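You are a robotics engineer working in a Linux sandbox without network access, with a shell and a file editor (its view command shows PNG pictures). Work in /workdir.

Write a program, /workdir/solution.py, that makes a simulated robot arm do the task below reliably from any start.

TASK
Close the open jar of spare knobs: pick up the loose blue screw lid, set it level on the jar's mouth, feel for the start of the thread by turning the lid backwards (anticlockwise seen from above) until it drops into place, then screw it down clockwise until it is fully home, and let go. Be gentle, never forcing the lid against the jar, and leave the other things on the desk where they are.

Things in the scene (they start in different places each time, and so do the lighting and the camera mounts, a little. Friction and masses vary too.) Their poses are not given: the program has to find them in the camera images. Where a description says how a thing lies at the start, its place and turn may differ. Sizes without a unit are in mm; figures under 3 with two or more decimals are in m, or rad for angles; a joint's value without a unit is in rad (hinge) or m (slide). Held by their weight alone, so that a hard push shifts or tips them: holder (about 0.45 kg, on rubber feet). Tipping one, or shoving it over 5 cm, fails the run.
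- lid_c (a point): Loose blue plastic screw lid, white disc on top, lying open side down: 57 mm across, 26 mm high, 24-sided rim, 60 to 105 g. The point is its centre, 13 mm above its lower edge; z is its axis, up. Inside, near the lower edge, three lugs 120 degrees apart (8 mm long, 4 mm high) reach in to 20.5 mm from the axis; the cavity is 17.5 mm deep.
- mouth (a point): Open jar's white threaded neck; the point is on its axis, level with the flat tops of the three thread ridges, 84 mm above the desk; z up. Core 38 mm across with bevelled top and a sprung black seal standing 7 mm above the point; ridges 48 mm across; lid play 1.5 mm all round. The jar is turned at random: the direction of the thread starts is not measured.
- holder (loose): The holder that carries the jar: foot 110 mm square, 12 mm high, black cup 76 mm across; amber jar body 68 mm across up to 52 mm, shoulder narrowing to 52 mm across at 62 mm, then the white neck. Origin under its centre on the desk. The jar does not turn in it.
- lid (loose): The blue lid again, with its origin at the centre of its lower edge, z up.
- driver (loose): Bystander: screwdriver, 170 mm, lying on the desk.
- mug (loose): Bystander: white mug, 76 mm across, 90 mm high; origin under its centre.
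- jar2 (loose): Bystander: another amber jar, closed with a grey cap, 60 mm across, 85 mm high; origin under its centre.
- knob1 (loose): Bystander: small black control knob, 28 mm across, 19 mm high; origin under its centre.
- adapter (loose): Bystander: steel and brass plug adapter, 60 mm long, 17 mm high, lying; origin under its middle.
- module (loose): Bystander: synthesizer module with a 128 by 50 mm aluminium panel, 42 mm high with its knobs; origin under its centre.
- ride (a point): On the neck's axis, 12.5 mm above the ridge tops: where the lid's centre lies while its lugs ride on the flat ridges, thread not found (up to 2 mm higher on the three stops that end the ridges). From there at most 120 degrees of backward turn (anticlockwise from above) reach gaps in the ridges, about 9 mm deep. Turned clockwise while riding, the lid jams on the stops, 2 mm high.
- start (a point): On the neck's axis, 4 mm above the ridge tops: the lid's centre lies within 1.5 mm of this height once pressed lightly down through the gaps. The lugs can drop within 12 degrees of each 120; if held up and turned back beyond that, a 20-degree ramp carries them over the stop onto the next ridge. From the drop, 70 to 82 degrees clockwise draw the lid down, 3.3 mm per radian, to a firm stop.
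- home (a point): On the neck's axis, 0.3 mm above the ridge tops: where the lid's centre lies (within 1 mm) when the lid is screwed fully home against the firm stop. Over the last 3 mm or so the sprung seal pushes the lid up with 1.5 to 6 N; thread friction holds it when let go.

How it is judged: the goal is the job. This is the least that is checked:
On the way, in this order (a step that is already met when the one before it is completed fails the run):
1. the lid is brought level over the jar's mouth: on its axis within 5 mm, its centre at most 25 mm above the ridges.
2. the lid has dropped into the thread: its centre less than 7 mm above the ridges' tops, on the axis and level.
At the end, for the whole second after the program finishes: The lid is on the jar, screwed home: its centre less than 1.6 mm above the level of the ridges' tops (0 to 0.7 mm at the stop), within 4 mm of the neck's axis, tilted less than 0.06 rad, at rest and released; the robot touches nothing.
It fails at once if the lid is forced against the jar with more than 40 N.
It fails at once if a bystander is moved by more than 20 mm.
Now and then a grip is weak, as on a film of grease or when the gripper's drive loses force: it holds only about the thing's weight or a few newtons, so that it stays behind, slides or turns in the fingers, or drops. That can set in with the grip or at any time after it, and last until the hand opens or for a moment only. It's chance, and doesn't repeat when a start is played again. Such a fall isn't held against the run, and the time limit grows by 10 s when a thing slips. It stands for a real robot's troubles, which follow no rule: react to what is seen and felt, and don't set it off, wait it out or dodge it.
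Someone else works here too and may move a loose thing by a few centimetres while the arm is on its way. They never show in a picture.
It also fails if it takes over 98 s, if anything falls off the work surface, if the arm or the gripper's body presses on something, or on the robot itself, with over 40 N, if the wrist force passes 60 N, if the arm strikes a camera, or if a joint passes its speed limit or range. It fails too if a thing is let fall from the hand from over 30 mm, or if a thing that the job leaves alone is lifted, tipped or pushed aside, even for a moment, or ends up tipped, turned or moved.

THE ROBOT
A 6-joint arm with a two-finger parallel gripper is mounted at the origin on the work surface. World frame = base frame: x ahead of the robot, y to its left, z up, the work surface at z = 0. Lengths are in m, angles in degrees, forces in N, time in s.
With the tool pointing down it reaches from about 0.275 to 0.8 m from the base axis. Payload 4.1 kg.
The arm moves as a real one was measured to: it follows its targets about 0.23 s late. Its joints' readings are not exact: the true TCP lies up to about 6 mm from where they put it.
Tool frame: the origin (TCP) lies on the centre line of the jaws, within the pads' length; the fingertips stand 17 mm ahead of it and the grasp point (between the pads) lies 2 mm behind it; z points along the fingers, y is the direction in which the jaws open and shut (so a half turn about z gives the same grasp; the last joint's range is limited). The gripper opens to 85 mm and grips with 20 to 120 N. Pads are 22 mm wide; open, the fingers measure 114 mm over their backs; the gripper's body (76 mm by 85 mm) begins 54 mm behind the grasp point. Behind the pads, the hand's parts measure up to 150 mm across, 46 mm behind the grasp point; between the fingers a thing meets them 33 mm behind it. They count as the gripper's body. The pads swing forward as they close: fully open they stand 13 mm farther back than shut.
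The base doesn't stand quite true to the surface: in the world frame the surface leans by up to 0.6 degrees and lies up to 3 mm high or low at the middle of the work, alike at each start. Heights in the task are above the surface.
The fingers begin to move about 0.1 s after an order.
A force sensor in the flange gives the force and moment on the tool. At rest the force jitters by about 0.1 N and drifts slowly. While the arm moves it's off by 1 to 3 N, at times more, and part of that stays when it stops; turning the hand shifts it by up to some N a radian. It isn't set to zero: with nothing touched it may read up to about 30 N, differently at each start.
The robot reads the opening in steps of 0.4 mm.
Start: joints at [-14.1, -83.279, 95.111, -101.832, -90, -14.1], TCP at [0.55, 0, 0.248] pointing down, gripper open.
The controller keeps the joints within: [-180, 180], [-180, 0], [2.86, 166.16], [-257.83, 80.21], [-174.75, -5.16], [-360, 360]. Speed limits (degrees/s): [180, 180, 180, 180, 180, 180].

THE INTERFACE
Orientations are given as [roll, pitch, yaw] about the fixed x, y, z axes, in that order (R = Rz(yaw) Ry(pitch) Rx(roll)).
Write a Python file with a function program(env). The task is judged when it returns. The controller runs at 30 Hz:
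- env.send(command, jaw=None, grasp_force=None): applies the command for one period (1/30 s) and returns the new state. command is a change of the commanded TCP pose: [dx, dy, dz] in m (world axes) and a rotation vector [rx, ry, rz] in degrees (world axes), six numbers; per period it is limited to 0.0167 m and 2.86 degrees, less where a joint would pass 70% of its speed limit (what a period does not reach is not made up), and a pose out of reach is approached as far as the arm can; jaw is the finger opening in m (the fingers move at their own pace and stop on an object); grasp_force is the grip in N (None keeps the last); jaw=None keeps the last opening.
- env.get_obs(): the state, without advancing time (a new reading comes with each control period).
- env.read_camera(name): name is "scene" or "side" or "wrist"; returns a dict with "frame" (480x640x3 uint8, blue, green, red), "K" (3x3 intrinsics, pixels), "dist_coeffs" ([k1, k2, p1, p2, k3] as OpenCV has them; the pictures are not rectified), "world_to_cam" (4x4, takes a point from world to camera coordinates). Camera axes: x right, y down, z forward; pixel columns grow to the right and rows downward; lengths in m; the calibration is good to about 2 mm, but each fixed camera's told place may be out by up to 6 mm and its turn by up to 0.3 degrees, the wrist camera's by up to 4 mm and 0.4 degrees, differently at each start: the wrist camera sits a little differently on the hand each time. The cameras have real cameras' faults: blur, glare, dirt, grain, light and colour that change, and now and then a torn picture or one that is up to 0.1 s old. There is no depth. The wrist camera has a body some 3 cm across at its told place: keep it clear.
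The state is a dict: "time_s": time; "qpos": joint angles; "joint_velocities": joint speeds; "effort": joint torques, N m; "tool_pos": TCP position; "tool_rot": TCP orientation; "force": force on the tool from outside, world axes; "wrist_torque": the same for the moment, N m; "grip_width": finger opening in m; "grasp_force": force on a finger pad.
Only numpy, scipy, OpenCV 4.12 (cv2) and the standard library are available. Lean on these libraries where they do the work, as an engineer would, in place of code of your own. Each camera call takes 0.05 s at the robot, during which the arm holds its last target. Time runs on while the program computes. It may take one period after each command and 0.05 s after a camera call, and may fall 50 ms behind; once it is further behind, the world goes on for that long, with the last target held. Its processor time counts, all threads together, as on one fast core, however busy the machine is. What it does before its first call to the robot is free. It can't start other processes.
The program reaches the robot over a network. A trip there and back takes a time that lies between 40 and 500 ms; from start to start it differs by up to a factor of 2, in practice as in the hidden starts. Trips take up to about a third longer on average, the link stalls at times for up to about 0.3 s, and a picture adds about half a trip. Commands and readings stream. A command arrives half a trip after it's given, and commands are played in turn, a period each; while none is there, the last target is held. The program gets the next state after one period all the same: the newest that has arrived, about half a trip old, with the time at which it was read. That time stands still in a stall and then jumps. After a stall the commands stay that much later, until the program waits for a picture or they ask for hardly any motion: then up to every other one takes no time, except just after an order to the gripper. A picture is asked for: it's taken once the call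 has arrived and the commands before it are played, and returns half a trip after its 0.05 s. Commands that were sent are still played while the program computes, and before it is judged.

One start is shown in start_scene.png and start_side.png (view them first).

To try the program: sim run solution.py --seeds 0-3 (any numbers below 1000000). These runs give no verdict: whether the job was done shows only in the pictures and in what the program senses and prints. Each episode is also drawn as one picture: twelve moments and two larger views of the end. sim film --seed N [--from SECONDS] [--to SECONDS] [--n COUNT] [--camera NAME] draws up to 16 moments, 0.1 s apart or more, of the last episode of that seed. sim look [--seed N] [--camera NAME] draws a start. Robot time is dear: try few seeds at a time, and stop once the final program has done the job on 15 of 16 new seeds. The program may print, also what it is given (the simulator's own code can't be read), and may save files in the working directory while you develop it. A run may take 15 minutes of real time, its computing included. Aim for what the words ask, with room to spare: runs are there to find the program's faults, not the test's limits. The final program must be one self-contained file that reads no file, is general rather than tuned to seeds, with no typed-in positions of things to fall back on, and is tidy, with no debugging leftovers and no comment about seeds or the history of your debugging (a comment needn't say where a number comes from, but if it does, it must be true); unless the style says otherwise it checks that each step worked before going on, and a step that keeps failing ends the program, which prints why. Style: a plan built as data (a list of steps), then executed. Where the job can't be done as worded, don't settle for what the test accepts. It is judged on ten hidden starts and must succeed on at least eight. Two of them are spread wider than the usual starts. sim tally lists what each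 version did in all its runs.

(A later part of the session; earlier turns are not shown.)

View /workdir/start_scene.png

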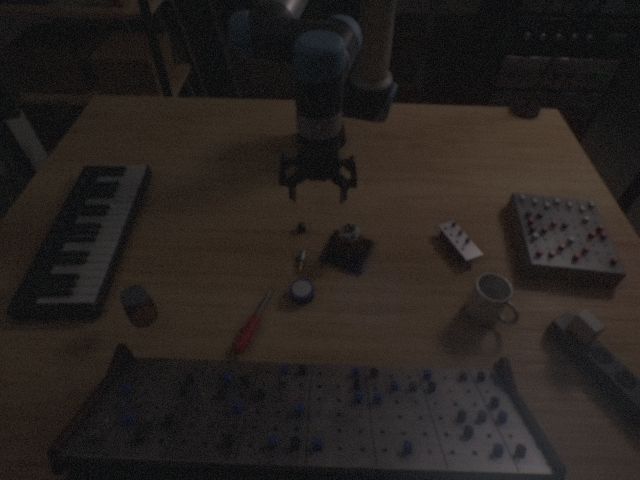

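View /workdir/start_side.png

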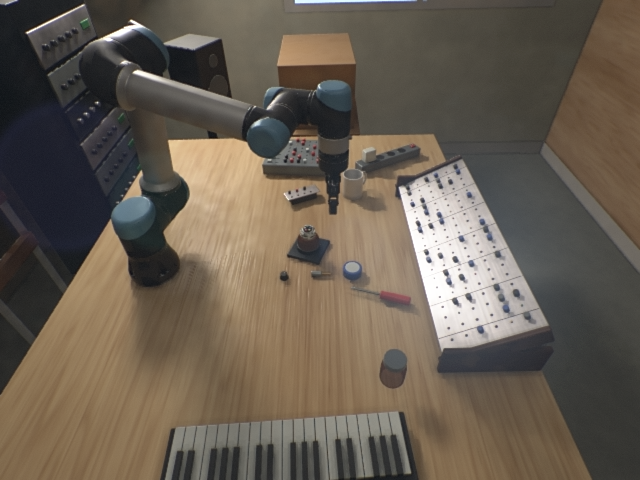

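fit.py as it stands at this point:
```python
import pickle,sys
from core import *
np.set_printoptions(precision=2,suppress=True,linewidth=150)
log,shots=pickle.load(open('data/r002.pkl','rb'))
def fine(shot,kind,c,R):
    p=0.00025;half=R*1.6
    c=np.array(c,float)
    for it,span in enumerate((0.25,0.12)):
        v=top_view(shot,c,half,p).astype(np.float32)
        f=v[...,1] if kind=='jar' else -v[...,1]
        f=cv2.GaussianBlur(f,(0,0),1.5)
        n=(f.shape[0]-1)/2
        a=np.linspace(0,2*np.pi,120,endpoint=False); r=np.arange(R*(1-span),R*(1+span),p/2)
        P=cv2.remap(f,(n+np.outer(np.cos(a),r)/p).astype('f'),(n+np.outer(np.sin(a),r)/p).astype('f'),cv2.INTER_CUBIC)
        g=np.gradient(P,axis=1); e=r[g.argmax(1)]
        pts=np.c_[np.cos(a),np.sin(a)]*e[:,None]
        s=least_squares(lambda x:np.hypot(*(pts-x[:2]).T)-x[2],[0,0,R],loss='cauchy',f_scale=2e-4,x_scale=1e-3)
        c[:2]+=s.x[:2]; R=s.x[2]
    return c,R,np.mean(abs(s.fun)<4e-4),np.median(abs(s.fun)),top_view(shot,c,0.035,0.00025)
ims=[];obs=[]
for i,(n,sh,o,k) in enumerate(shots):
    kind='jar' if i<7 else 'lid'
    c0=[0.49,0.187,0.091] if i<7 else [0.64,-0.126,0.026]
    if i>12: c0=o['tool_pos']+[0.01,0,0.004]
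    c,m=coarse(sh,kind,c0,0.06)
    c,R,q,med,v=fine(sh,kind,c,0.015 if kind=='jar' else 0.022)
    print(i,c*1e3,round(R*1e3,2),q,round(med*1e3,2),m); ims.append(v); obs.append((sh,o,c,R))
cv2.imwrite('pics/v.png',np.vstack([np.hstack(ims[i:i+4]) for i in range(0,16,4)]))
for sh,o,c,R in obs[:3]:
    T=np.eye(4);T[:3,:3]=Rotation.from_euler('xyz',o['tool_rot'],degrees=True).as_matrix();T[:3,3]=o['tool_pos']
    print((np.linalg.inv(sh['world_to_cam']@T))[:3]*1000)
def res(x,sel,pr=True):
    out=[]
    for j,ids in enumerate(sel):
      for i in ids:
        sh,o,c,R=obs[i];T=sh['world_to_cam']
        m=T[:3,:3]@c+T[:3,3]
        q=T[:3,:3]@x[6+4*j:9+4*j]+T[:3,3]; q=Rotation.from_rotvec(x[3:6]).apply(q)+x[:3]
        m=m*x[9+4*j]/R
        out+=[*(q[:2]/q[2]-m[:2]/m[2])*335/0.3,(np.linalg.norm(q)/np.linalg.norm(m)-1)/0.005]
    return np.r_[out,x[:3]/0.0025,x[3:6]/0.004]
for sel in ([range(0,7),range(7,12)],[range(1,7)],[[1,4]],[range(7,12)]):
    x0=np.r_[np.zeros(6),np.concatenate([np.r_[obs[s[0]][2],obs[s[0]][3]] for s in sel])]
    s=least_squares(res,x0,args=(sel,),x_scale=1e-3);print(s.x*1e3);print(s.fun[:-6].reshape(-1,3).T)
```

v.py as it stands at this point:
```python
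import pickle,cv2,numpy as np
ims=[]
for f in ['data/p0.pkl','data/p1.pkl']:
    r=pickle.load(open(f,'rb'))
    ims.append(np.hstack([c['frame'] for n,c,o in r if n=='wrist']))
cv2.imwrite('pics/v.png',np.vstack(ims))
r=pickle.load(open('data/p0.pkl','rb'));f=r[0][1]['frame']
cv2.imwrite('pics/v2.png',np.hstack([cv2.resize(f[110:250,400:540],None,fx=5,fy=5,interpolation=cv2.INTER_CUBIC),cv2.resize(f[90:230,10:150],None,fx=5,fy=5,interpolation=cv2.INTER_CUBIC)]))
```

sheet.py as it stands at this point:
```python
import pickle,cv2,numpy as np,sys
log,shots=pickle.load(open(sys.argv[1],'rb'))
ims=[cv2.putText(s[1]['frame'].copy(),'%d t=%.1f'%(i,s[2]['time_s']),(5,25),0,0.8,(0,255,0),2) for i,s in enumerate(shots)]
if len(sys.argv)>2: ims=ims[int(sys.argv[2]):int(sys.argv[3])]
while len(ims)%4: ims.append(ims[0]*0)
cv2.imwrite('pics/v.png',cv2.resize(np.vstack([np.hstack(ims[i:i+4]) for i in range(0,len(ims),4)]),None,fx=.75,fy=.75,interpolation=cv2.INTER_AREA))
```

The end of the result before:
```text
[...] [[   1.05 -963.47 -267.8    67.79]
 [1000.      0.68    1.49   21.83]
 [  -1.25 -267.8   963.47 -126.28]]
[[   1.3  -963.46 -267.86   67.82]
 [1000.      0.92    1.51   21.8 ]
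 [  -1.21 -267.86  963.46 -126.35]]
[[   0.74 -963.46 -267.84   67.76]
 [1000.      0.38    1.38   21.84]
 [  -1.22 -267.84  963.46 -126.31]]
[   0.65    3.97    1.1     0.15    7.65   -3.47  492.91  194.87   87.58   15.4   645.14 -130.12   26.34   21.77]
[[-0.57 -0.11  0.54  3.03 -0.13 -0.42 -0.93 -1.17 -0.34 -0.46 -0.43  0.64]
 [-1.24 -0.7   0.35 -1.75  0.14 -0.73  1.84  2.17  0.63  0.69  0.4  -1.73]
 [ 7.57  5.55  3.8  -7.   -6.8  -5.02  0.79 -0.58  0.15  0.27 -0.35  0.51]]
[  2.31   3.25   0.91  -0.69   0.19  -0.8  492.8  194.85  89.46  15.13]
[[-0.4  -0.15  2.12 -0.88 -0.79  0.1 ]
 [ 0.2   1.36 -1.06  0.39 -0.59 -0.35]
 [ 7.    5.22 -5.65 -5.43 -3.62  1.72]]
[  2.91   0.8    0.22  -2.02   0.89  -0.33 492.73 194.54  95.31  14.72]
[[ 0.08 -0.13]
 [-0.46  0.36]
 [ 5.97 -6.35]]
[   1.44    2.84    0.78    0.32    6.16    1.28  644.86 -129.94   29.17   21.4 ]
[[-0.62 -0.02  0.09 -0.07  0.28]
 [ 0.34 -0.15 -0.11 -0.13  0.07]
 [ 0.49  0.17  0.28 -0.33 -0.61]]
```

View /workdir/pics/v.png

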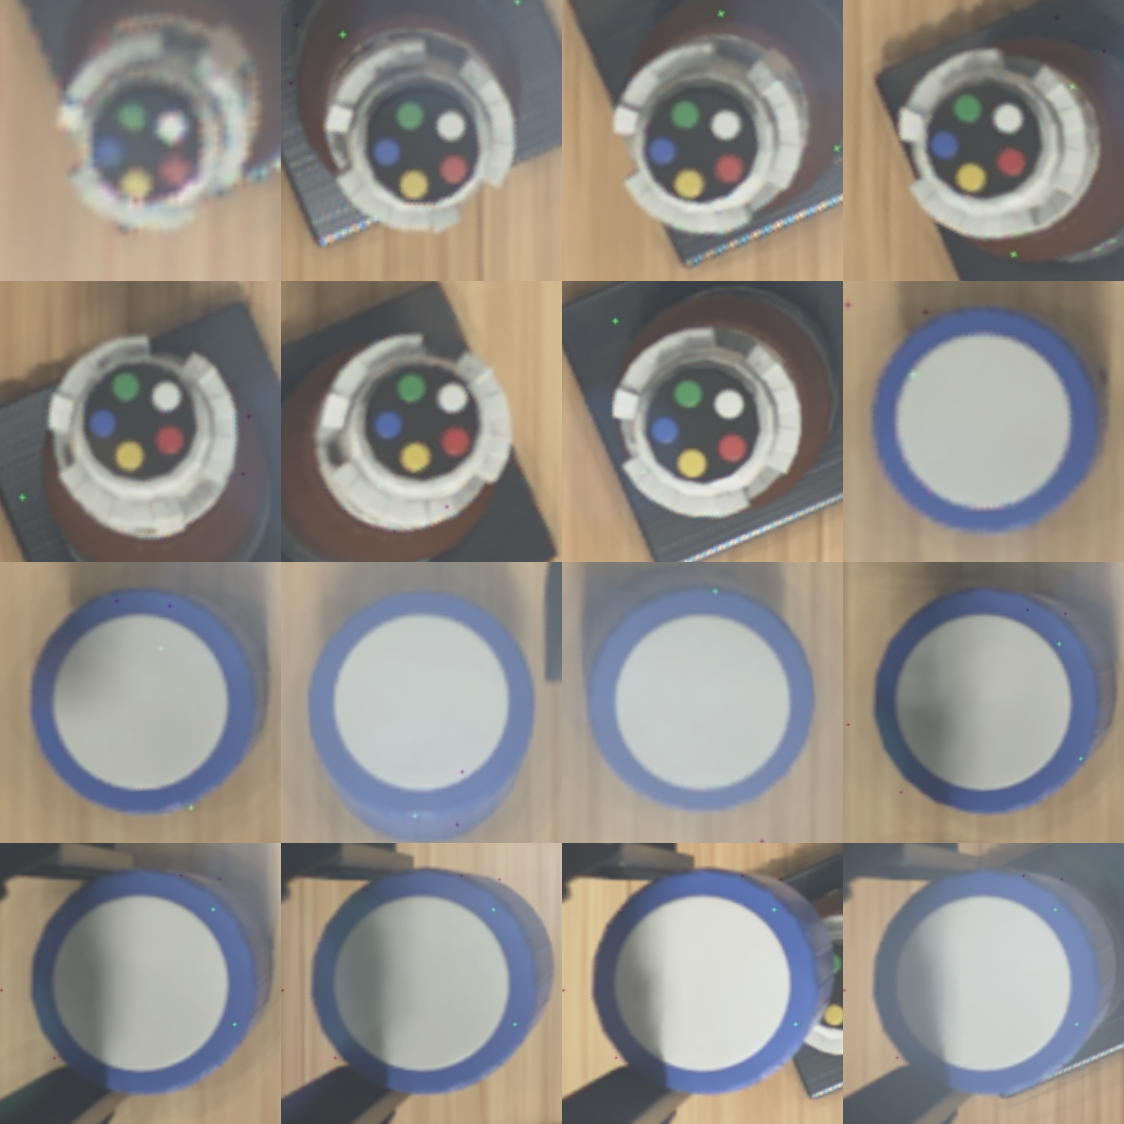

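```bash
cd /workdir; cat > fit2.py <<'E'
src=open('fit.py').read()
head,rest=src.split("ims=[];obs=[]")
exec(head)
fine0=fine
def pent(shot,c,R=0.009):
    p=0.00025;half=0.02;c=np.array(c,float)
    v=top_view(shot,c,half,p).astype(np.float32).max(2)
    g=np.arange(-56,57)*p; X,Y=np.meshgrid(g,g); Z=X+1j*Y
    best=(-1,)
    for a in np.radians(np.arange(0,72,6)):
        d=R*np.exp(1j*(a+np.arange(5)*2*np.pi/5))
        t=(abs(Z[...,None]-d).min(2)<0.0034).astype('f')
        m=(abs(Z)<0.0135); t=(t-t[m].mean())*m
        s=cv2.matchTemplate(v,t.astype('f'),cv2.TM_CCOEFF); _,mx,_,l=cv2.minMaxLoc(s)
        if mx>best[0]: best=(mx,d+complex(*(np.array(l)-24)*p))
    d=best[1].copy(); g=np.arange(-80,81)*p; X,Y=np.meshgrid(g,g); Z=X+1j*Y
    bg=np.median(v[abs(Z-d.mean())<0.003])
    for it in range(3):
      for k in range(5):
        r=abs(Z-d[k]); top=np.median(v[r<0.002]); w=((v-bg)/(top-bg)*2.5-0.75).clip(0,1)*(r<0.0045)
        d[k]=(w*Z).sum()/w.sum()
    u=np.exp(1j*np.arange(5)*2*np.pi/5); a=((d-d.mean())/u).mean()
    c[:2]+=[d.mean().real,d.mean().imag]
    return c,abs(a),np.degrees(np.angle(a)),np.abs(d-d.mean()-a*u).max(),top_view(shot,c,0.035,0.00025)
def fine(sh,kind,c,R): return pent(sh,c) if kind=='jar' else fine0(sh,kind,c,R)
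exec("ims=[];obs=[]"+rest.replace("round(R*1e3,2)","round(R*1e3,3)"))
E
python3 fit2.py
```

```text
0 [489.4 191.4  91. ] 9.608 33.138582978621685 0.66 0.6330569386482239
1 [490.62 200.05  91.  ] 9.149 32.457877977542495 0.2 0.6462424993515015
2 [488.13 196.09  91.  ] 9.173 32.400099333066734 0.23 0.6922001838684082
3 [490.37 191.89  91.  ] 9.112 32.26672502021332 0.2 0.6753861904144287
4 [495.07 191.74  91.  ] 9.127 32.08430429939992 0.19 0.6631259322166443
5 [497.55 195.73  91.  ] 9.144 32.014749693895794 0.15 0.6622893214225769
6 [489.17 193.99  91.  ] 9.164 32.384478524663685 0.17 0.7298020124435425
7 [ 641.43 -132.91   26.  ] 21.713 0.975 0.08 26763.478515625
8 [ 640.99 -132.17   26.  ] 21.807 1.0 0.09 22438.9140625
9 [ 647.35 -134.24   26.  ] 21.831 1.0 0.12 21996.12109375
10 [ 642.99 -125.85   26.  ] 21.733 1.0 0.1 20214.779296875
11 [ 640.63 -131.71   26.  ] 21.878 1.0 0.11 21018.501953125
12 [ 641.55 -127.88   26.  ] 21.852 1.0 0.1 20273.5390625
13 [ 641.56 -127.87  133.91] 21.765 1.0 0.1 19396.96484375
14 [460.66 185.06 133.96] 21.836 0.9833333333333333 0.11 26426.796875
15 [505.55 185.12 133.94] 21.753 0.9833333333333333 0.09 18625.23828125
[[   1.05 -963.47 -267.8    67.79]
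 [1000.      0.68    1.49   21.83]
 [  -1.25 -267.8   963.47 -126.28]]
[[   1.3  -963.46 -267.86   67.82]
 [1000.      0.92    1.51   21.8 ]
 [  -1.21 -267.86  963.46 -126.35]]
[[   0.74 -963.46 -267.84   67.76]
 [1000.      0.38    1.38   21.84]
 [  -1.22 -267.84  963.46 -126.31]]
[   0.87    4.34    1.21    2.38    6.87    0.06  492.96  195.92   91.16    9.22  645.15 -130.06   26.56   21.76]
[[-0.09 -0.4  -0.05  0.21  0.59  0.51  0.61 -1.1  -0.34 -0.48 -0.47  0.55]
 [ 0.04 -0.6  -1.21 -1.1  -0.65 -0.1   2.56  1.23  0.44  0.47  0.11 -1.06]
 [ 9.12 -1.47 -0.97 -2.34 -2.04 -1.67 -1.14 -0.6   0.12  0.3  -0.34  0.5 ]]
[  1.89   3.04   0.84  -0.5    2.58  -2.01 492.83 195.8   93.24   9.03]
[[-0.1  -0.02 -0.29 -0.17  0.02  0.43]
 [ 0.14 -0.    0.05 -0.06  0.01 -0.19]
 [ 0.16  0.69 -0.65 -0.33  0.01  0.13]]
[  2.85   0.76   0.21  -0.43   1.37  -0.18 492.72 195.49  99.49   8.72]
[[-0.03 -0.04]
 [-0.03  0.  ]
 [ 0.24 -0.24]]
[   1.44    2.84    0.78    0.32    6.16    1.28  644.86 -129.94   29.17   21.4 ]
[[-0.62 -0.02  0.09 -0.07  0.28]
 [ 0.34 -0.15 -0.11 -0.13  0.07]
 [ 0.49  0.17  0.28 -0.33 -0.61]]
```

```bash
cd /workdir; cat > part_vision.py <<'E'
from collections import namedtuple

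import cv2
import numpy as np
from scipy.optimize import least_squares
from scipy.spatial.transform import Rotation

MM = 0.001
PERIOD = 1 / 30
UP = np.array([0.0, 0.0, 1.0])

# The things. Heights of the lid on the neck are those of its centre above the ridges.
LID_HEIGHT = 26 * MM
LID_RADIUS = 28.5 * MM
DISC_RADIUS = 21.85 * MM    # white disc on the lid, as its edge shows in the pictures
DOTS_RADIUS = 9 * MM        # ring of five coloured dots on the seal
DOT_RADIUS = 3.4 * MM
RIDGE_HEIGHT = 84 * MM
SEAL_ABOVE_RIDGES = 7 * MM
RIDE, START, HOME = 12.5 * MM, 4 * MM, 0.3 * MM
LEAD = 3.3 * MM * np.pi / 180   # descent per degree of clockwise turn


class StepFailed(Exception):
    """A step did not work; `resume` names the step to go on from, if not the same one."""

    def __init__(self, reason, resume=None):
        super().__init__(reason)
        self.resume = resume


# ---------------------------------------------------------------- seeing

def transform(matrix, point):
    return matrix[:3, :3] @ point + matrix[:3, 3]


def grid(half, pitch):
    """Offsets x + iy of the pixels of a top view from its centre."""
    axis = np.arange(-round(half / pitch), round(half / pitch) + 1) * pitch
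    return axis[None, :] + 1j * axis[:, None]


def shifted(point, offset):
    return point + [offset.real, offset.imag, 0.0]


class Picture:
    """A wrist picture; `mount` corrects the camera pose that came with it."""

    def __init__(self, shot, mount):
        self.shot = shot
        self.world_to_cam = mount @ shot["world_to_cam"]
        self.eye = np.linalg.inv(self.world_to_cam)[:3, 3]

    def top_view(self, centre, half, pitch):
        """The level square about `centre` as seen from straight above; black where unseen."""
        n = round(half / pitch)
        corner = transform(self.world_to_cam, centre - [n * pitch, n * pitch, 0])
        plane_to_cam = np.column_stack([self.world_to_cam[:3, :2] * pitch, corner])
        maps = cv2.initUndistortRectifyMap(
            self.shot["K"], self.shot["dist_coeffs"], np.linalg.inv(plane_to_cam), np.eye(3),
            (2 * n + 1, 2 * n + 1), cv2.CV_32FC1)
        return cv2.remap(self.shot["frame"], *maps, cv2.INTER_LINEAR).astype(np.float32)

    def ranged(self, point, scale):
        """Where a thing is that shows at `point`, `scale` times its true size."""
        return self.eye + (point - self.eye) / scale


def best_matches(image, template, pitch, method, count):
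    """Offsets from the image's centre of the template's best separate matches."""
    score = cv2.matchTemplate(image, template.astype(np.float32), method)
    middle = (len(score) - 1) / 2
    for _ in range(count):
        _, _, _, (column, row) = cv2.minMaxLoc(score)
        yield complex(column - middle, row - middle) * pitch
        cv2.circle(score, (column, row), len(template) // 3, float(score.min()), -1)


def fit_disc(picture, centre):
    """Centre of the lid's white disc, from its edge near `centre`; None if there is none."""
    pitch, radius = 0.25 * MM, DISC_RADIUS
    spokes = np.exp(2j * np.pi * np.arange(90) / 90)
    for span in (0.3, 0.12):
        view = picture.top_view(centre, 1.5 * radius, pitch)
        brightness = cv2.GaussianBlur(view[..., 1] + view[..., 2], (0, 0), 1.5)
        radii = np.arange(1 - span, 1 + span, 0.005) * radius
        at = (np.outer(spokes, radii) / pitch + (len(view) - 1) / 2 * (1 + 1j)).astype(np.complex64)
        polar = [cv2.remap(image, at.real.copy(), at.imag.copy(), cv2.INTER_CUBIC)
                 for image in (brightness, view[..., 0] - view[..., 2])]
        blue_outside = polar[1][:, -1] - polar[1][:, 0] > 10
        edge = spokes * radii[np.gradient(polar[0], axis=1).argmin(axis=1)]
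        fit = least_squares(lambda c: abs(edge - complex(c[0], c[1])) - c[2], [0, 0, radius],
                            loss="cauchy", f_scale=0.2 * MM, x_scale=MM)
        centre, radius = shifted(centre, complex(*fit.x[:2])), fit.x[2]
        if not 0.6 < radius / DISC_RADIUS < 1.6:
            return None
    if np.mean((abs(fit.fun) < 0.6 * MM) & blue_outside) < 0.6:
        return None
    return picture.ranged(centre, radius / DISC_RADIUS)


def find_lid(picture, near, reach):
    """Centre of the lid's top, looked for within `reach` of `near`; None if not seen."""
    view = picture.top_view(near, reach + LID_RADIUS, MM)
    blueness = (view[..., 0] - view[..., 1:].max(axis=2)).clip(0)
    r = abs(grid(LID_RADIUS, MM))
    ring = (r > DISC_RADIUS) & (r < LID_RADIUS)
    for offset in best_matches(blueness, ring, MM, cv2.TM_CCOEFF, 4):
        top = fit_disc(picture, shifted(near, offset))
        if top is not None:
            return top
    return None


def fit_dots(picture, centre):
    """Centre of the seal, from its five coloured dots near `centre`; None if they are not there."""
    pitch, half = 0.4 * MM, 22 * MM
    view = picture.top_view(centre, half, pitch)
    value = view.max(axis=2)
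    pentagon = np.exp(2j * np.pi * np.arange(5) / 5)
    patch, pixels = grid(13.5 * MM, pitch), grid(half, pitch)
    on_seal = abs(patch) < 13.5 * MM
    matches = []
    for turn in np.radians(np.arange(0, 72, 9)):
        dots = DOTS_RADIUS * np.exp(1j * turn) * pentagon
        template = abs(patch[..., None] - dots).min(axis=2) < DOT_RADIUS
        template = ((template - template[on_seal].mean()) * on_seal).astype(np.float32)
        score = cv2.matchTemplate(value, template, cv2.TM_CCOEFF)
        _, peak, _, place = cv2.minMaxLoc(score)
        matches.append((peak, dots + complex(*(np.array(place) - (len(score) - 1) / 2)) * pitch))
    dots = max(matches, key=lambda match: match[0])[1]

    black = np.median(value[abs(pixels - dots.mean()) < 3 * MM])
    for k in list(range(5)) * 3:
        r = abs(pixels - dots[k])
        contrast = np.median(value[r < 2 * MM]) - black
        if contrast < 10:
            return None
        weight = ((value - black) / contrast * 2.5 - 0.75).clip(0, 1) * (r < DOT_RADIUS + MM)
        dots[k] = (weight * pixels).sum() / weight.sum()
    spoke = np.mean((dots - dots.mean()) / pentagon)
    misfit = abs(dots - dots.mean() - spoke * pentagon).max()
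    colours = np.array([view[abs(pixels - dot) < 2 * MM].mean(axis=0) for dot in dots])
    colourful = np.ptp(colours[:, 2] - colours[:, 1]) > 25 and np.ptp(colours[:, 0] - colours[:, 1]) > 25
    if misfit > 0.004 * np.linalg.norm(centre - picture.eye) or not colourful:
        return None
    return picture.ranged(shifted(centre, dots.mean()), abs(spoke) / DOTS_RADIUS)


def find_seal(picture, near, reach):
    """Centre of the seal's top, looked for within `reach` of `near`; None if not seen."""
    view = picture.top_view(near, reach + 22 * MM, MM)
    r = abs(grid(22 * MM, MM))
    white_neck = (r > 14.5 * MM) & (r < 23 * MM)
    for offset in best_matches(view.min(axis=2), white_neck, MM, cv2.TM_CCOEFF_NORMED, 6):
        top = fit_dots(picture, shifted(near, offset))
        if top is not None:
            return top
    return None


def fit_mount(sightings):
    """The camera mount's error and the place of one still point, from (picture, point) pairs.

    Returns the correction, the point, and the largest misfit across the line of sight.
    """
    told = [picture.shot["world_to_cam"] for picture, _ in sightings]
    seen = np.array([transform(picture.world_to_cam, point) for picture, point in sightings])

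    def correction(x):
        matrix = np.eye(4)
        matrix[:3, :3], matrix[:3, 3] = Rotation.from_rotvec(x[3:6]).as_matrix(), x[:3]
        return matrix

    def misfits(x):
        expected = np.array([transform(correction(x) @ pose, x[6:]) for pose in told])
        across = expected[:, :2] - seen[:, :2] * expected[:, 2:] / seen[:, 2:]
        return across, expected[:, 2] - seen[:, 2]

    def residuals(x):
        across, along = misfits(x)
        return np.r_[across.ravel() / (0.15 * MM), along / (1.5 * MM), x[:3] / (2.5 * MM), x[3:6] / 0.004]

    x = least_squares(residuals, np.r_[np.zeros(6), sightings[0][1]], x_scale=MM).x
    return correction(x), x[6:], abs(misfits(x)[0]).max()

E
cat > t.py <<'E'
import pickle,time
exec(open('part_vision.py').read())
np.set_printoptions(precision=2,suppress=True,linewidth=150)
log,shots=pickle.load(open('data/r002.pkl','rb'))
S=[]
for i,(n,sh,o,k) in enumerate(shots):
    p=Picture(sh,np.eye(4));t=time.time()
    j=find_seal(p,np.array([.55,0,.091]),0.3) if i==0 else find_seal(p,np.array([.49,.19,.091]),0.05);t1=time.time()
    l=find_lid(p,np.array([.55,0,.026]),0.3) if i<13 else find_lid(p,o['tool_pos']+[0,0,.005],0.03)
    print(i,None if j is None else j*1e3,None if l is None else l*1e3,round(t1-t,3),round(time.time()-t1,3))
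    S.append((p,j))
for sel in ([1,4,6],[1,2,3,4,5,6]):
    m,x,e=fit_mount([S[i] for i in sel]);print(m*1e3,x*1e3,e*1e3)
    print([find_lid(Picture(shots[i][1],m),np.array([.64,-.13,.026]),0.03)*1e3 for i in range(7,13)])
for f in ['data/p0.pkl','data/p1.pkl']:
  for n,sh,o in pickle.load(open(f,'rb')):
    if n=='wrist':
      p=Picture(sh,np.eye(4));print(find_seal(p,np.array([.55,0,.091]),0.3),find_lid(p,np.array([.55,0,.026]),0.3))
E
python3 t.py
```

```text
0 [494.96 179.38 113.21] [ 626.61 -126.16   26.22] 0.038 0.027
1 [490.28 198.82  93.81] None 0.01 0.049
2 [488.96 195.06  94.06] None 0.01 0.046
3 [491.17 192.    93.14] None 0.01 0.044
4 [495.3  192.61  93.6 ] None 0.01 0.05
5 [496.68 196.42  93.94] None 0.01 0.048
6 [489.59 193.48  93.83] None 0.01 0.05
7 None [ 641.22 -132.88   25.16] 0.044 0.025
8 None [ 640.86 -132.14   25.64] 0.043 0.024
9 None [ 647.35 -134.28   25.88] 0.044 0.025
10 None [ 643.1  -125.68   25.53] 0.043 0.025
11 None [ 640.72 -131.76   26.25] 0.046 0.025
12 None [ 641.58 -127.87   26.06] 0.045 0.025
13 None [ 641.44 -127.8   133.55] 0.043 0.004
14 [489.44 193.38  93.7 ] [460.64 185.09 133.96] 0.009 0.004
15 None [505.39 185.18 133.55] 0.043 0.004
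[[1000.      1.68    2.33    1.98]
 [  -1.68 1000.     -0.11    3.04]
 [  -2.33    0.1  1000.      0.84]
 [   0.      0.      0.   1000.  ]] [492.8  195.79  93.62] 0.05408261165074785
[array([ 644.39, -130.3 ,   25.11]), array([ 644.08, -129.75,   25.82]), array([ 644.88, -131.12,   25.93]), array([ 645.6 , -128.79,   25.36]), array([ 643.94, -129.46,   26.35]), array([ 644.79, -125.56,   26.13])]
[[ 999.99    1.86    2.56    1.95]
 [  -1.86 1000.     -0.4     3.07]
 [  -2.56    0.4  1000.      0.85]
 [   0.      0.      0.   1000.  ]] [492.82 195.78  93.66] 0.06861060020292228
[array([ 644.44, -130.31,   25.48]), array([ 644.05, -129.74,   25.8 ]), array([ 644.87, -131.17,   25.87]), array([ 645.58, -128.84,   25.52]), array([ 643.87, -129.42,   26.29]), array([ 644.76, -125.56,   26.11])]
[ 0.58 -0.18  0.1 ] [0.6  0.24 0.03]
[ 0.58 -0.18  0.1 ] [0.61 0.24 0.02]
[0.49 0.19 0.09] [ 0.63 -0.13  0.03]
[0.49 0.18 0.11] [ 0.63 -0.13  0.03]
```

```bash
cd /workdir; sed -i 's/^DISC_RADIUS = 21.85/DISC_RADIUS = 21.8/; s/^DOTS_RADIUS = 9 \* MM  /DOTS_RADIUS = 9.2 * MM/' part_vision.py
cat > part_robot.py <<'E'

# ---------------------------------------------------------------- moving

def turned(vector, degrees):
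    return Rotation.from_euler("z", degrees, degrees=True).apply(vector)


class Robot:
    """The arm with its tool pointing down: a commanded position and an unwrapped yaw."""

    def __init__(self, env):
        self.env = env
        self.state = env.get_obs()
        self.position = np.array(self.state["tool_pos"], float)
        self.yaw = float(self.state["tool_rot"][2])
        self.mount = np.eye(4)

    @property
    def true_yaw(self):
        return self.yaw + (self.state["tool_rot"][2] - self.yaw + 180) % 360 - 180

    def command(self, position, yaw, **gripper):
        self.state = self.env.send([*(position - self.position), 0, 0, yaw - self.yaw], **gripper)
        self.position, self.yaw = np.array(position), yaw

    def hold(self, **gripper):
        self.command(self.position, self.yaw, **gripper)

    def move(self, position, yaw=None, speed=0.25, watch=None):
        """A straight move with gentle ramps; `watch` is called after every period."""
        start, start_yaw = self.position, self.yaw
        shift, turn = position - start, 0.0 if yaw is None else yaw - start_yaw
        ramp = 8
        cruise = int(max(np.linalg.norm(shift) / speed, abs(turn) / 80) / PERIOD) + 1
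        pace = np.convolve(np.ones(cruise), np.ones(ramp))
        for part in np.cumsum(pace) / pace.sum():
            self.command(start + part * shift, start_yaw + part * turn)
            if watch:
                watch()

    def settle(self):
        for _ in range(round(3 / PERIOD)):
            self.hold()
            if (np.linalg.norm(self.state["tool_pos"] - self.position) < 0.5 * MM
                    and abs(self.true_yaw - self.yaw) < 0.2
                    and abs(self.state["joint_velocities"]).max() < 0.6):
                return
        self.position, self.yaw = np.array(self.state["tool_pos"]), self.true_yaw

    def picture(self):
        self.settle()
        return Picture(self.env.read_camera("wrist"), self.mount)

E
cat > e2.py <<'E'
np.set_printoptions(precision=2,suppress=True,linewidth=150)
def program(env):
    r=Robot(env)
    r.move(np.array([0.52,0,0.36])); p=r.picture()
    lid=find_lid(p,np.array([.55,0,.026]),0.3); jar=find_seal(p,np.array([.55,0,.091]),0.3)
    on=lambda q,z: p.eye+(q-p.eye)*(z-p.eye[2])/(q[2]-p.eye[2])
    lid=on(lid,.026); jar=on(jar,.091)
    S=[]
    for yaw,dx in ((90,0),(0,-0.06),(-90,0)):
        r.move(jar+[dx,0,0.045],yaw); p=r.picture(); q=find_seal(p,jar,0.06); S.append((p,q)); jar=q
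    r.mount,jar,e=fit_mount(S); print(r.mount*1e3,jar*1e3,e*1e3)
    r.move(lid+[0,0,0.11]); p=r.picture(); lid=find_lid(p,lid,0.07);print(lid*1e3)
    for yaw in (-90,90,0):
        r.move(lid+[0,0,0.03],yaw); p=r.picture(); lid=find_lid(p,lid,0.07);print(lid*1e3)
    r.move(lid+[0,0,0.02]); r.move(lid-[0,0,0.005],speed=0.05); r.settle()
    for i in range(40): r.hold(jaw=0.04,grasp_force=25)
    print(r.state['grip_width'])
    r.move(r.position+[0,0,0.115]); r.move(jar+[-0.06,0,0.04]); p=r.picture()
    top=find_lid(p,r.position+[0,0,0.005],0.02); j2=find_seal(p,jar,0.05); off=top-r.state['tool_pos']-[0,0,0.013]; print('off',off*1e3,j2*1e3)
    mouth=j2-[0,0,0.007]
    def go(h,yaw): return mouth+[0,0,h]-turned(off,yaw)
    r.move(go(0.035,0)); r.move(go(0.018,0),speed=0.03); r.settle()
    F0=np.mean([r.hold() or r.state['force'] for i in range(8)],axis=0)
    h=0.018
    while r.state['force'][2]-F0[2]<5 and h>0.001:
        h-=0.0015*PERIOD; r.command(go(h,0),0)
    for i in range(30): r.hold()
    print('contact',h,r.state['force']-F0); r.picture()
    yaw=0
    while yaw<150 and h>0.006:
        f=r.state['force'][2]-F0[2]
        if f>2.5: yaw+=10*PERIOD
        h+=np.clip((f-6)*0.0003,-0.002,0.004)*PERIOD
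        r.command(go(h,yaw),yaw)
    print('drop',h,yaw)
    while r.state['force'][2]-F0[2]<5 and h>0.001:
        h-=0.0015*PERIOD; r.command(go(h,yaw),yaw)
    r.picture(); y0=yaw; T0=r.state['wrist_torque'][2]
    while yaw>y0-95 and r.state['wrist_torque'][2]-T0<0.3:
        f=r.state['force'][2]-F0[2]
        yaw-=8*PERIOD; h+=(-8*LEAD+np.clip((f-2)*0.0001,-0.001,0.002))*PERIOD
        r.command(go(h,yaw),yaw)
    r.picture(); print('end',h,yaw)
    for i in range(30): r.hold(jaw=0.085)
    p=r.picture(); print((find_lid(p,r.position,0.02)-mouth)*1e3)
E
cat part_vision.py part_robot.py e2.py harness.py > dev.py; sim run dev.py --seeds 2-3
cat > plot.py <<'E'
import pickle,sys,cv2,numpy as np
log,shots=pickle.load(open(sys.argv[1],'rb'))
t=np.array([o['time_s'] for c,k,o in log]); t0=float(sys.argv[2]); t1=float(sys.argv[3]) if len(sys.argv)>3 else 999
m=(t>=t0)&(t<=t1); L=[l for l,a in zip(log,m) if a]; t=t[m]
g=lambda k:np.array([o[k] for c,_,o in L]); C=np.array([c for c,_,o in L])
F=g('force');T=g('wrist_torque')
rows=[('z mm act,cmd',[g('tool_pos')[:,2]*1e3,(C[:,2]+log[0][2]['tool_pos'][2])*1e3]),('yaw',[np.unwrap(g('tool_rot')[:,2],period=360),C[:,5]]),('Fz',[F[:,2]-F[0,2]]),('Fx,Fy',[F[:,0]-F[0,0],F[:,1]-F[0,1]]),('Tz',[T[:,2]-T[0,2]]),('Tx,Ty',[T[:,0]-T[0,0],T[:,1]-T[0,1]]),('width, graspF',[g('grip_width')*1e3,g('grasp_force')])]
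W,H=1500,170;out=[]
for n,ys in rows:
    im=np.full((H,W,3),255,np.uint8);lo=min(y.min() for y in ys);hi=max(y.max() for y in ys)+1e-6
    X=lambda a:70+(a-t[0])/(t[-1]-t[0])*(W-80)
    for s in range(int(t[0])+1,int(t[-1])+1):
        cv2.line(im,(int(X(s)),0),(int(X(s)),H),(230,)*3)
        if s%2==0: cv2.putText(im,str(s),(int(X(s)),H-2),0,.35,(0,0,0))
    for v in np.linspace(lo,hi,5):
        y=int(H-12-(v-lo)/(hi-lo)*(H-24));cv2.line(im,(70,y),(W,y),(230,)*3);cv2.putText(im,'%.2f'%v,(2,y+4),0,.42,(0,0,0))
    for y,c in zip(ys,[(200,0,0),(0,0,220)]): cv2.polylines(im,[np.c_[X(t),H-12-(y-lo)/(hi-lo)*(H-24)].astype(np.int32)],False,c)
    cv2.putText(im,n,(80,14),0,.5,(0,120,0));out.append(im)
cv2.imwrite(sys.argv[4] if len(sys.argv)>4 else 'pics/plot.png',np.vstack(out))
E
```

```text
seed 2: ran (67.15 s, 0.13 s of it while the program computed)
  peaks (forces smoothed over 0.04 s; joint_speed as a share of its limit): {'wrist_N': 10.76, 'joint_speed': 0.44}; upsets: ['lid was moved 19 mm at 10.8 s']
  printed:
    [[1000.      1.03    1.28    1.98]
     [  -1.03 1000.      2.6     3.03]
     [  -1.27   -2.6  1000.      0.84]
     [   0.      0.      0.   1000.  ]] [492.92 195.87  92.04] 0.1888866783285037
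    [ 645.02 -130.15   25.46]
    [ 645.09 -128.99   25.53]
    [ 644.82 -130.37   26.13]
    [ 644.28 -129.84   26.06]
    0.05609
    off [-0.29  0.65 -7.93] [493.02 196.07  90.55]
    contact 0.013749999999999943 [-2.43 -0.19  9.62]
    drop 0.005984442601480971 84.66666666666654
    end 0.001522850789437472 3.33333333333343
    [-0.12 -0.22 14.6 ]
    saved data/r004.pkl
seed 3: ran (63.17 s, 0.14 s of it while the program computed)
  peaks (forces smoothed over 0.04 s; joint_speed as a share of its limit): {'wrist_N': 9.59, 'joint_speed': 0.48}; upsets: ['lid was moved 25 mm at 9.9 s']
  printed:
    [[1000.      0.17    0.75    1.46]
     [  -0.17 1000.      1.49    0.31]
     [  -0.75   -1.49 1000.      0.09]
     [   0.      0.      0.   1000.  ]] [ 549.58 -195.14   93.93] 0.19218351731260103
    [539.38 203.28  28.21]
    [539.24 203.6   28.67]
    [539.14 202.68  28.99]
    [538.79 203.02  29.01]
    0.05609
    off [-0.25 -0.17 -8.12] [ 549.65 -194.78   90.93]
    contact 0.013999999999999941 [-1.75  1.59  8.78]
    drop 0.005993182024333061 59.66666666666681
    end 0.003140397213783285 -20.866666666666394
    [-0.09  0.14 15.99]
    saved data/r003.pkl
seed 2 drawn, picture: /workdir/pics/film_6_2.png
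seed 3 drawn, picture: /workdir/pics/film_6_3.png
2 run
```

```bash
cd /workdir; python3 plot.py data/r004.pkl 30 99 pics/a.png;python3 plot.py data/r003.pkl 30 99 pics/b.png
```

View /workdir/pics/a.png

View /workdir/pics/b.png

View /workdir/pics/film_6_3.png

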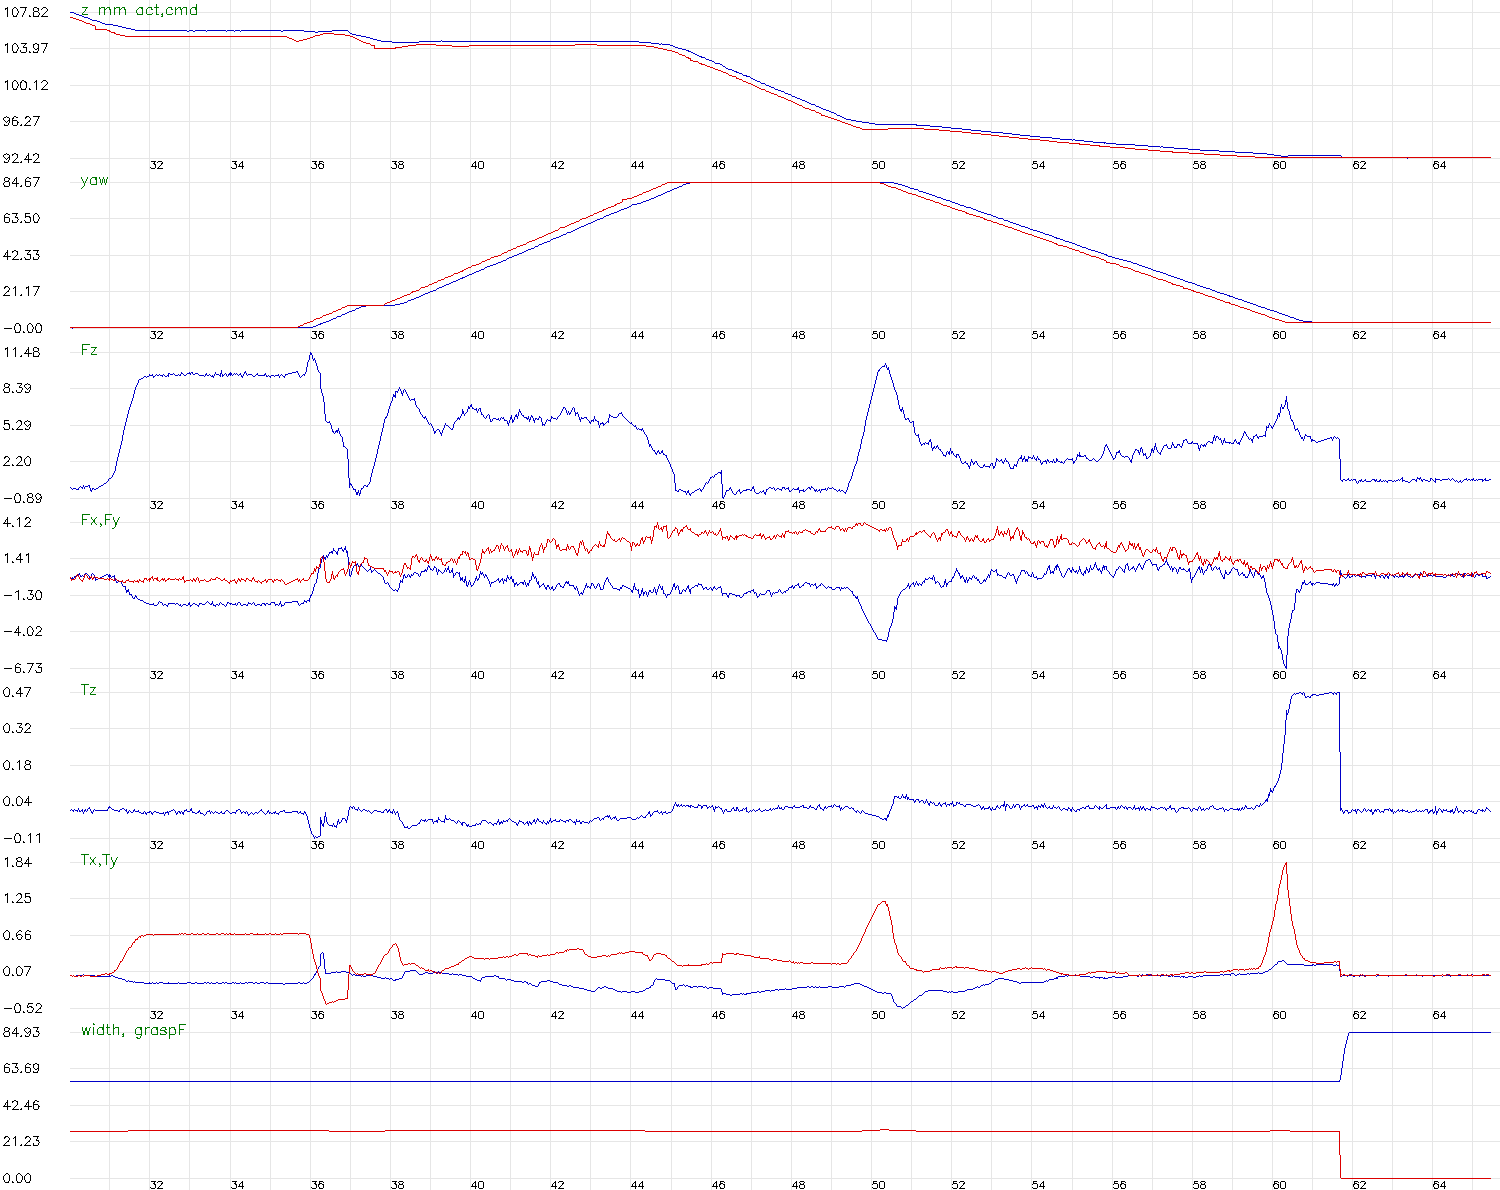

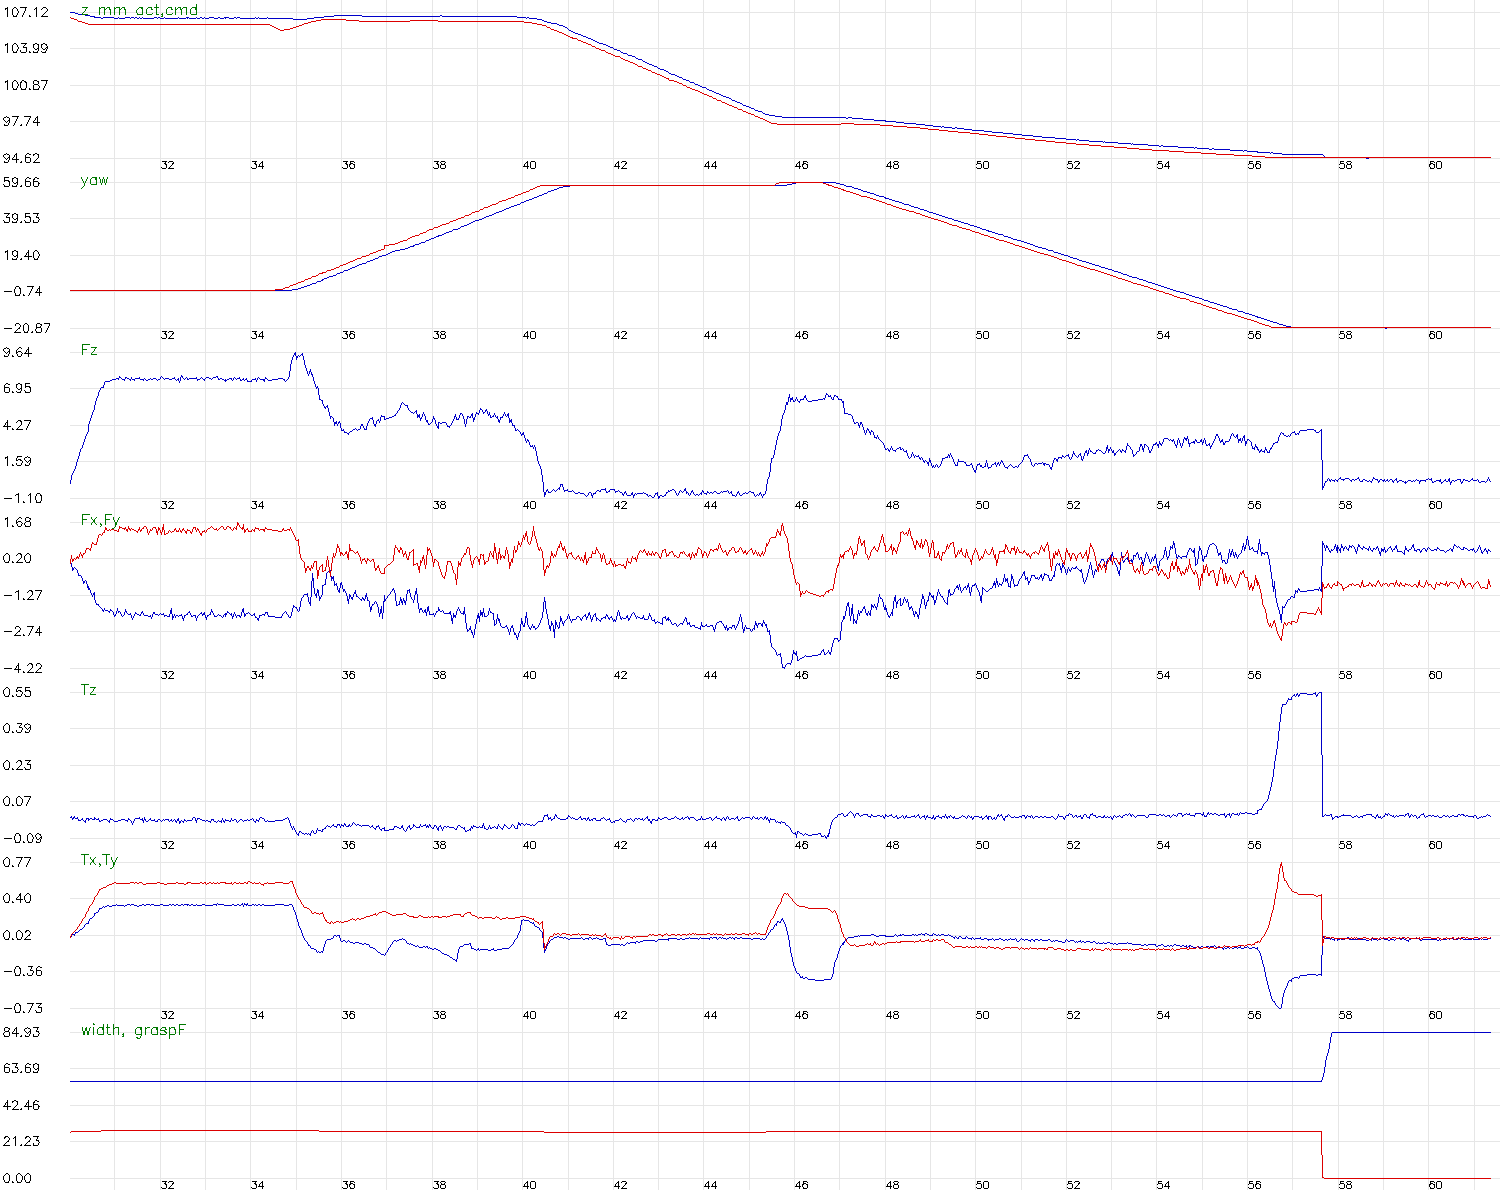

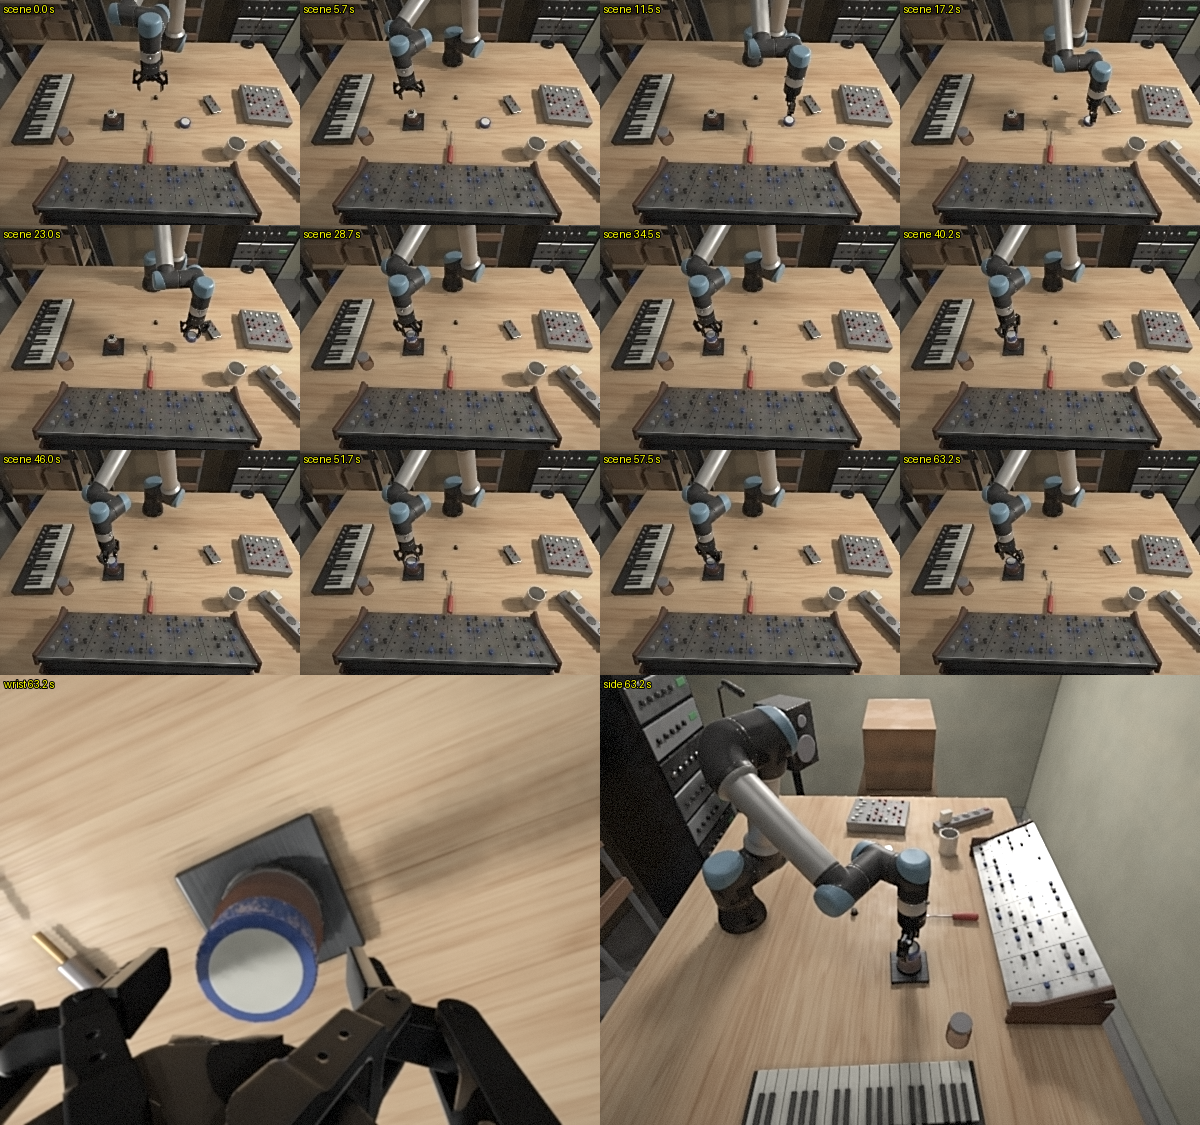

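```bash
cd /workdir; cat > t2.py <<'E'
import pickle
exec(open('part_vision.py').read())
np.set_printoptions(precision=2,suppress=True,linewidth=170)
ims=[]
for f,jar,lid in (('r004',[.493,.196,.092],[.645,-.13,.026]),('r003',[.5496,-.195,.093],[.539,.203,.028])):
    log,shots=pickle.load(open('data/%s.pkl'%f,'rb')); jar=np.array(jar);lid=np.array(lid)
    P=[Picture(s[1],np.eye(4)) for s in shots]
    J=[(P[i],find_seal(P[i],jar,.02)) for i in (1,2,3,8)]; L=[(P[i],find_lid(P[i],lid,.02)) for i in (4,5,6,7)]
    print([j[1]*1e3 for j in J])
    ims.append(np.hstack([P[i].top_view(jar,.035,.0002) for i in (1,2,3,8)]).astype(np.uint8))
    def res(x):
        out=[]
        for S,X,s in ((J[:3],x[6:9],x[12]),(L,x[9:12],x[13])):
            for p,q in S:
                m=transform(p.world_to_cam,q)*(1+s); e=Rotation.from_rotvec(x[3:6]).apply(transform(p.world_to_cam,X))+x[:3]
                out+=[*(e[:2]-m[:2]*e[2]/m[2])/.00015,(e[2]-m[2])/.0007]
        return np.r_[out,x[:3]/.0025,x[3:6]/.004]
    s=least_squares(res,np.r_[np.zeros(6),jar,lid,0,0],x_scale=1e-3);print(s.x*1e3);print(s.fun[:-6].reshape(-1,3).T)
    for i in range(8,len(P)): print(i,(find_lid(P[i],shots[i][2]['tool_pos']+[0,0,.005],.02))*1e3,shots[i][2]['tool_pos']*1e3)
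cv2.imwrite('pics/v.png',np.vstack(ims))
E
python3 t2.py
```

View /workdir/pics/v.png

```text
[array([494.81, 191.1 ,  89.57]), array([489.35, 194.  ,  90.24]), array([490.76, 200.18,  90.81]), array([489.41, 193.92,  90.49])]
[   2.12    3.57    1.01    3.65    1.71    0.01  492.78  195.84   93.99  644.86 -129.89   28.62  -20.78  -12.54]
[[-0.06  0.19  0.15 -0.14  0.21 -0.23 -0.17]
 [ 0.03 -0.2   0.11  0.61 -0.59  0.24 -0.29]
 [-0.86 -0.18  1.03  0.63 -0.63  0.06 -0.35]]
8 [429.44 193.91 137.35] [432.91 195.82 131.99]
9 [490.18 193.6  111.27] [493.6  195.44 105.84]
10 [495.09 192.71 101.24] [493.57 196.32  95.99]
11 [489.75 193.46  97.99] [493.21 195.49  92.7 ]
12 [489.52 193.45  98.26] [493.05 195.38  92.44]
[array([ 550.77, -196.78,   91.53]), array([ 549.04, -196.4 ,   91.41]), array([ 547.98, -194.1 ,   93.2 ]), array([ 549.07, -196.37,   91.06])]
[   2.1     0.5     0.15    1.63   -2.12   -0.48  549.49 -195.16   95.2   539.17  203.01   30.69  -18.03   -9.89]
[[-0.02 -0.   -0.05  0.36 -0.08  0.09 -0.34]
 [ 0.04  0.08 -0.12  0.38 -0.46  0.28 -0.21]
 [-0.8  -1.01  1.73 -0.04 -0.14 -0.02  0.22]]
8 [ 488.82 -196.49  138.87] [ 489.55 -195.07  133.87]
9 [ 549.43 -196.19  111.74] [ 550.1  -194.71  106.58]
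10 [ 550.8  -195.92  103.33] [ 549.69 -194.8    98.11]
11 [ 548.74 -196.11  100.18] [ 549.81 -194.86   94.92]
12 [ 548.59 -196.    100.19] [ 549.76 -194.64   94.65]
```

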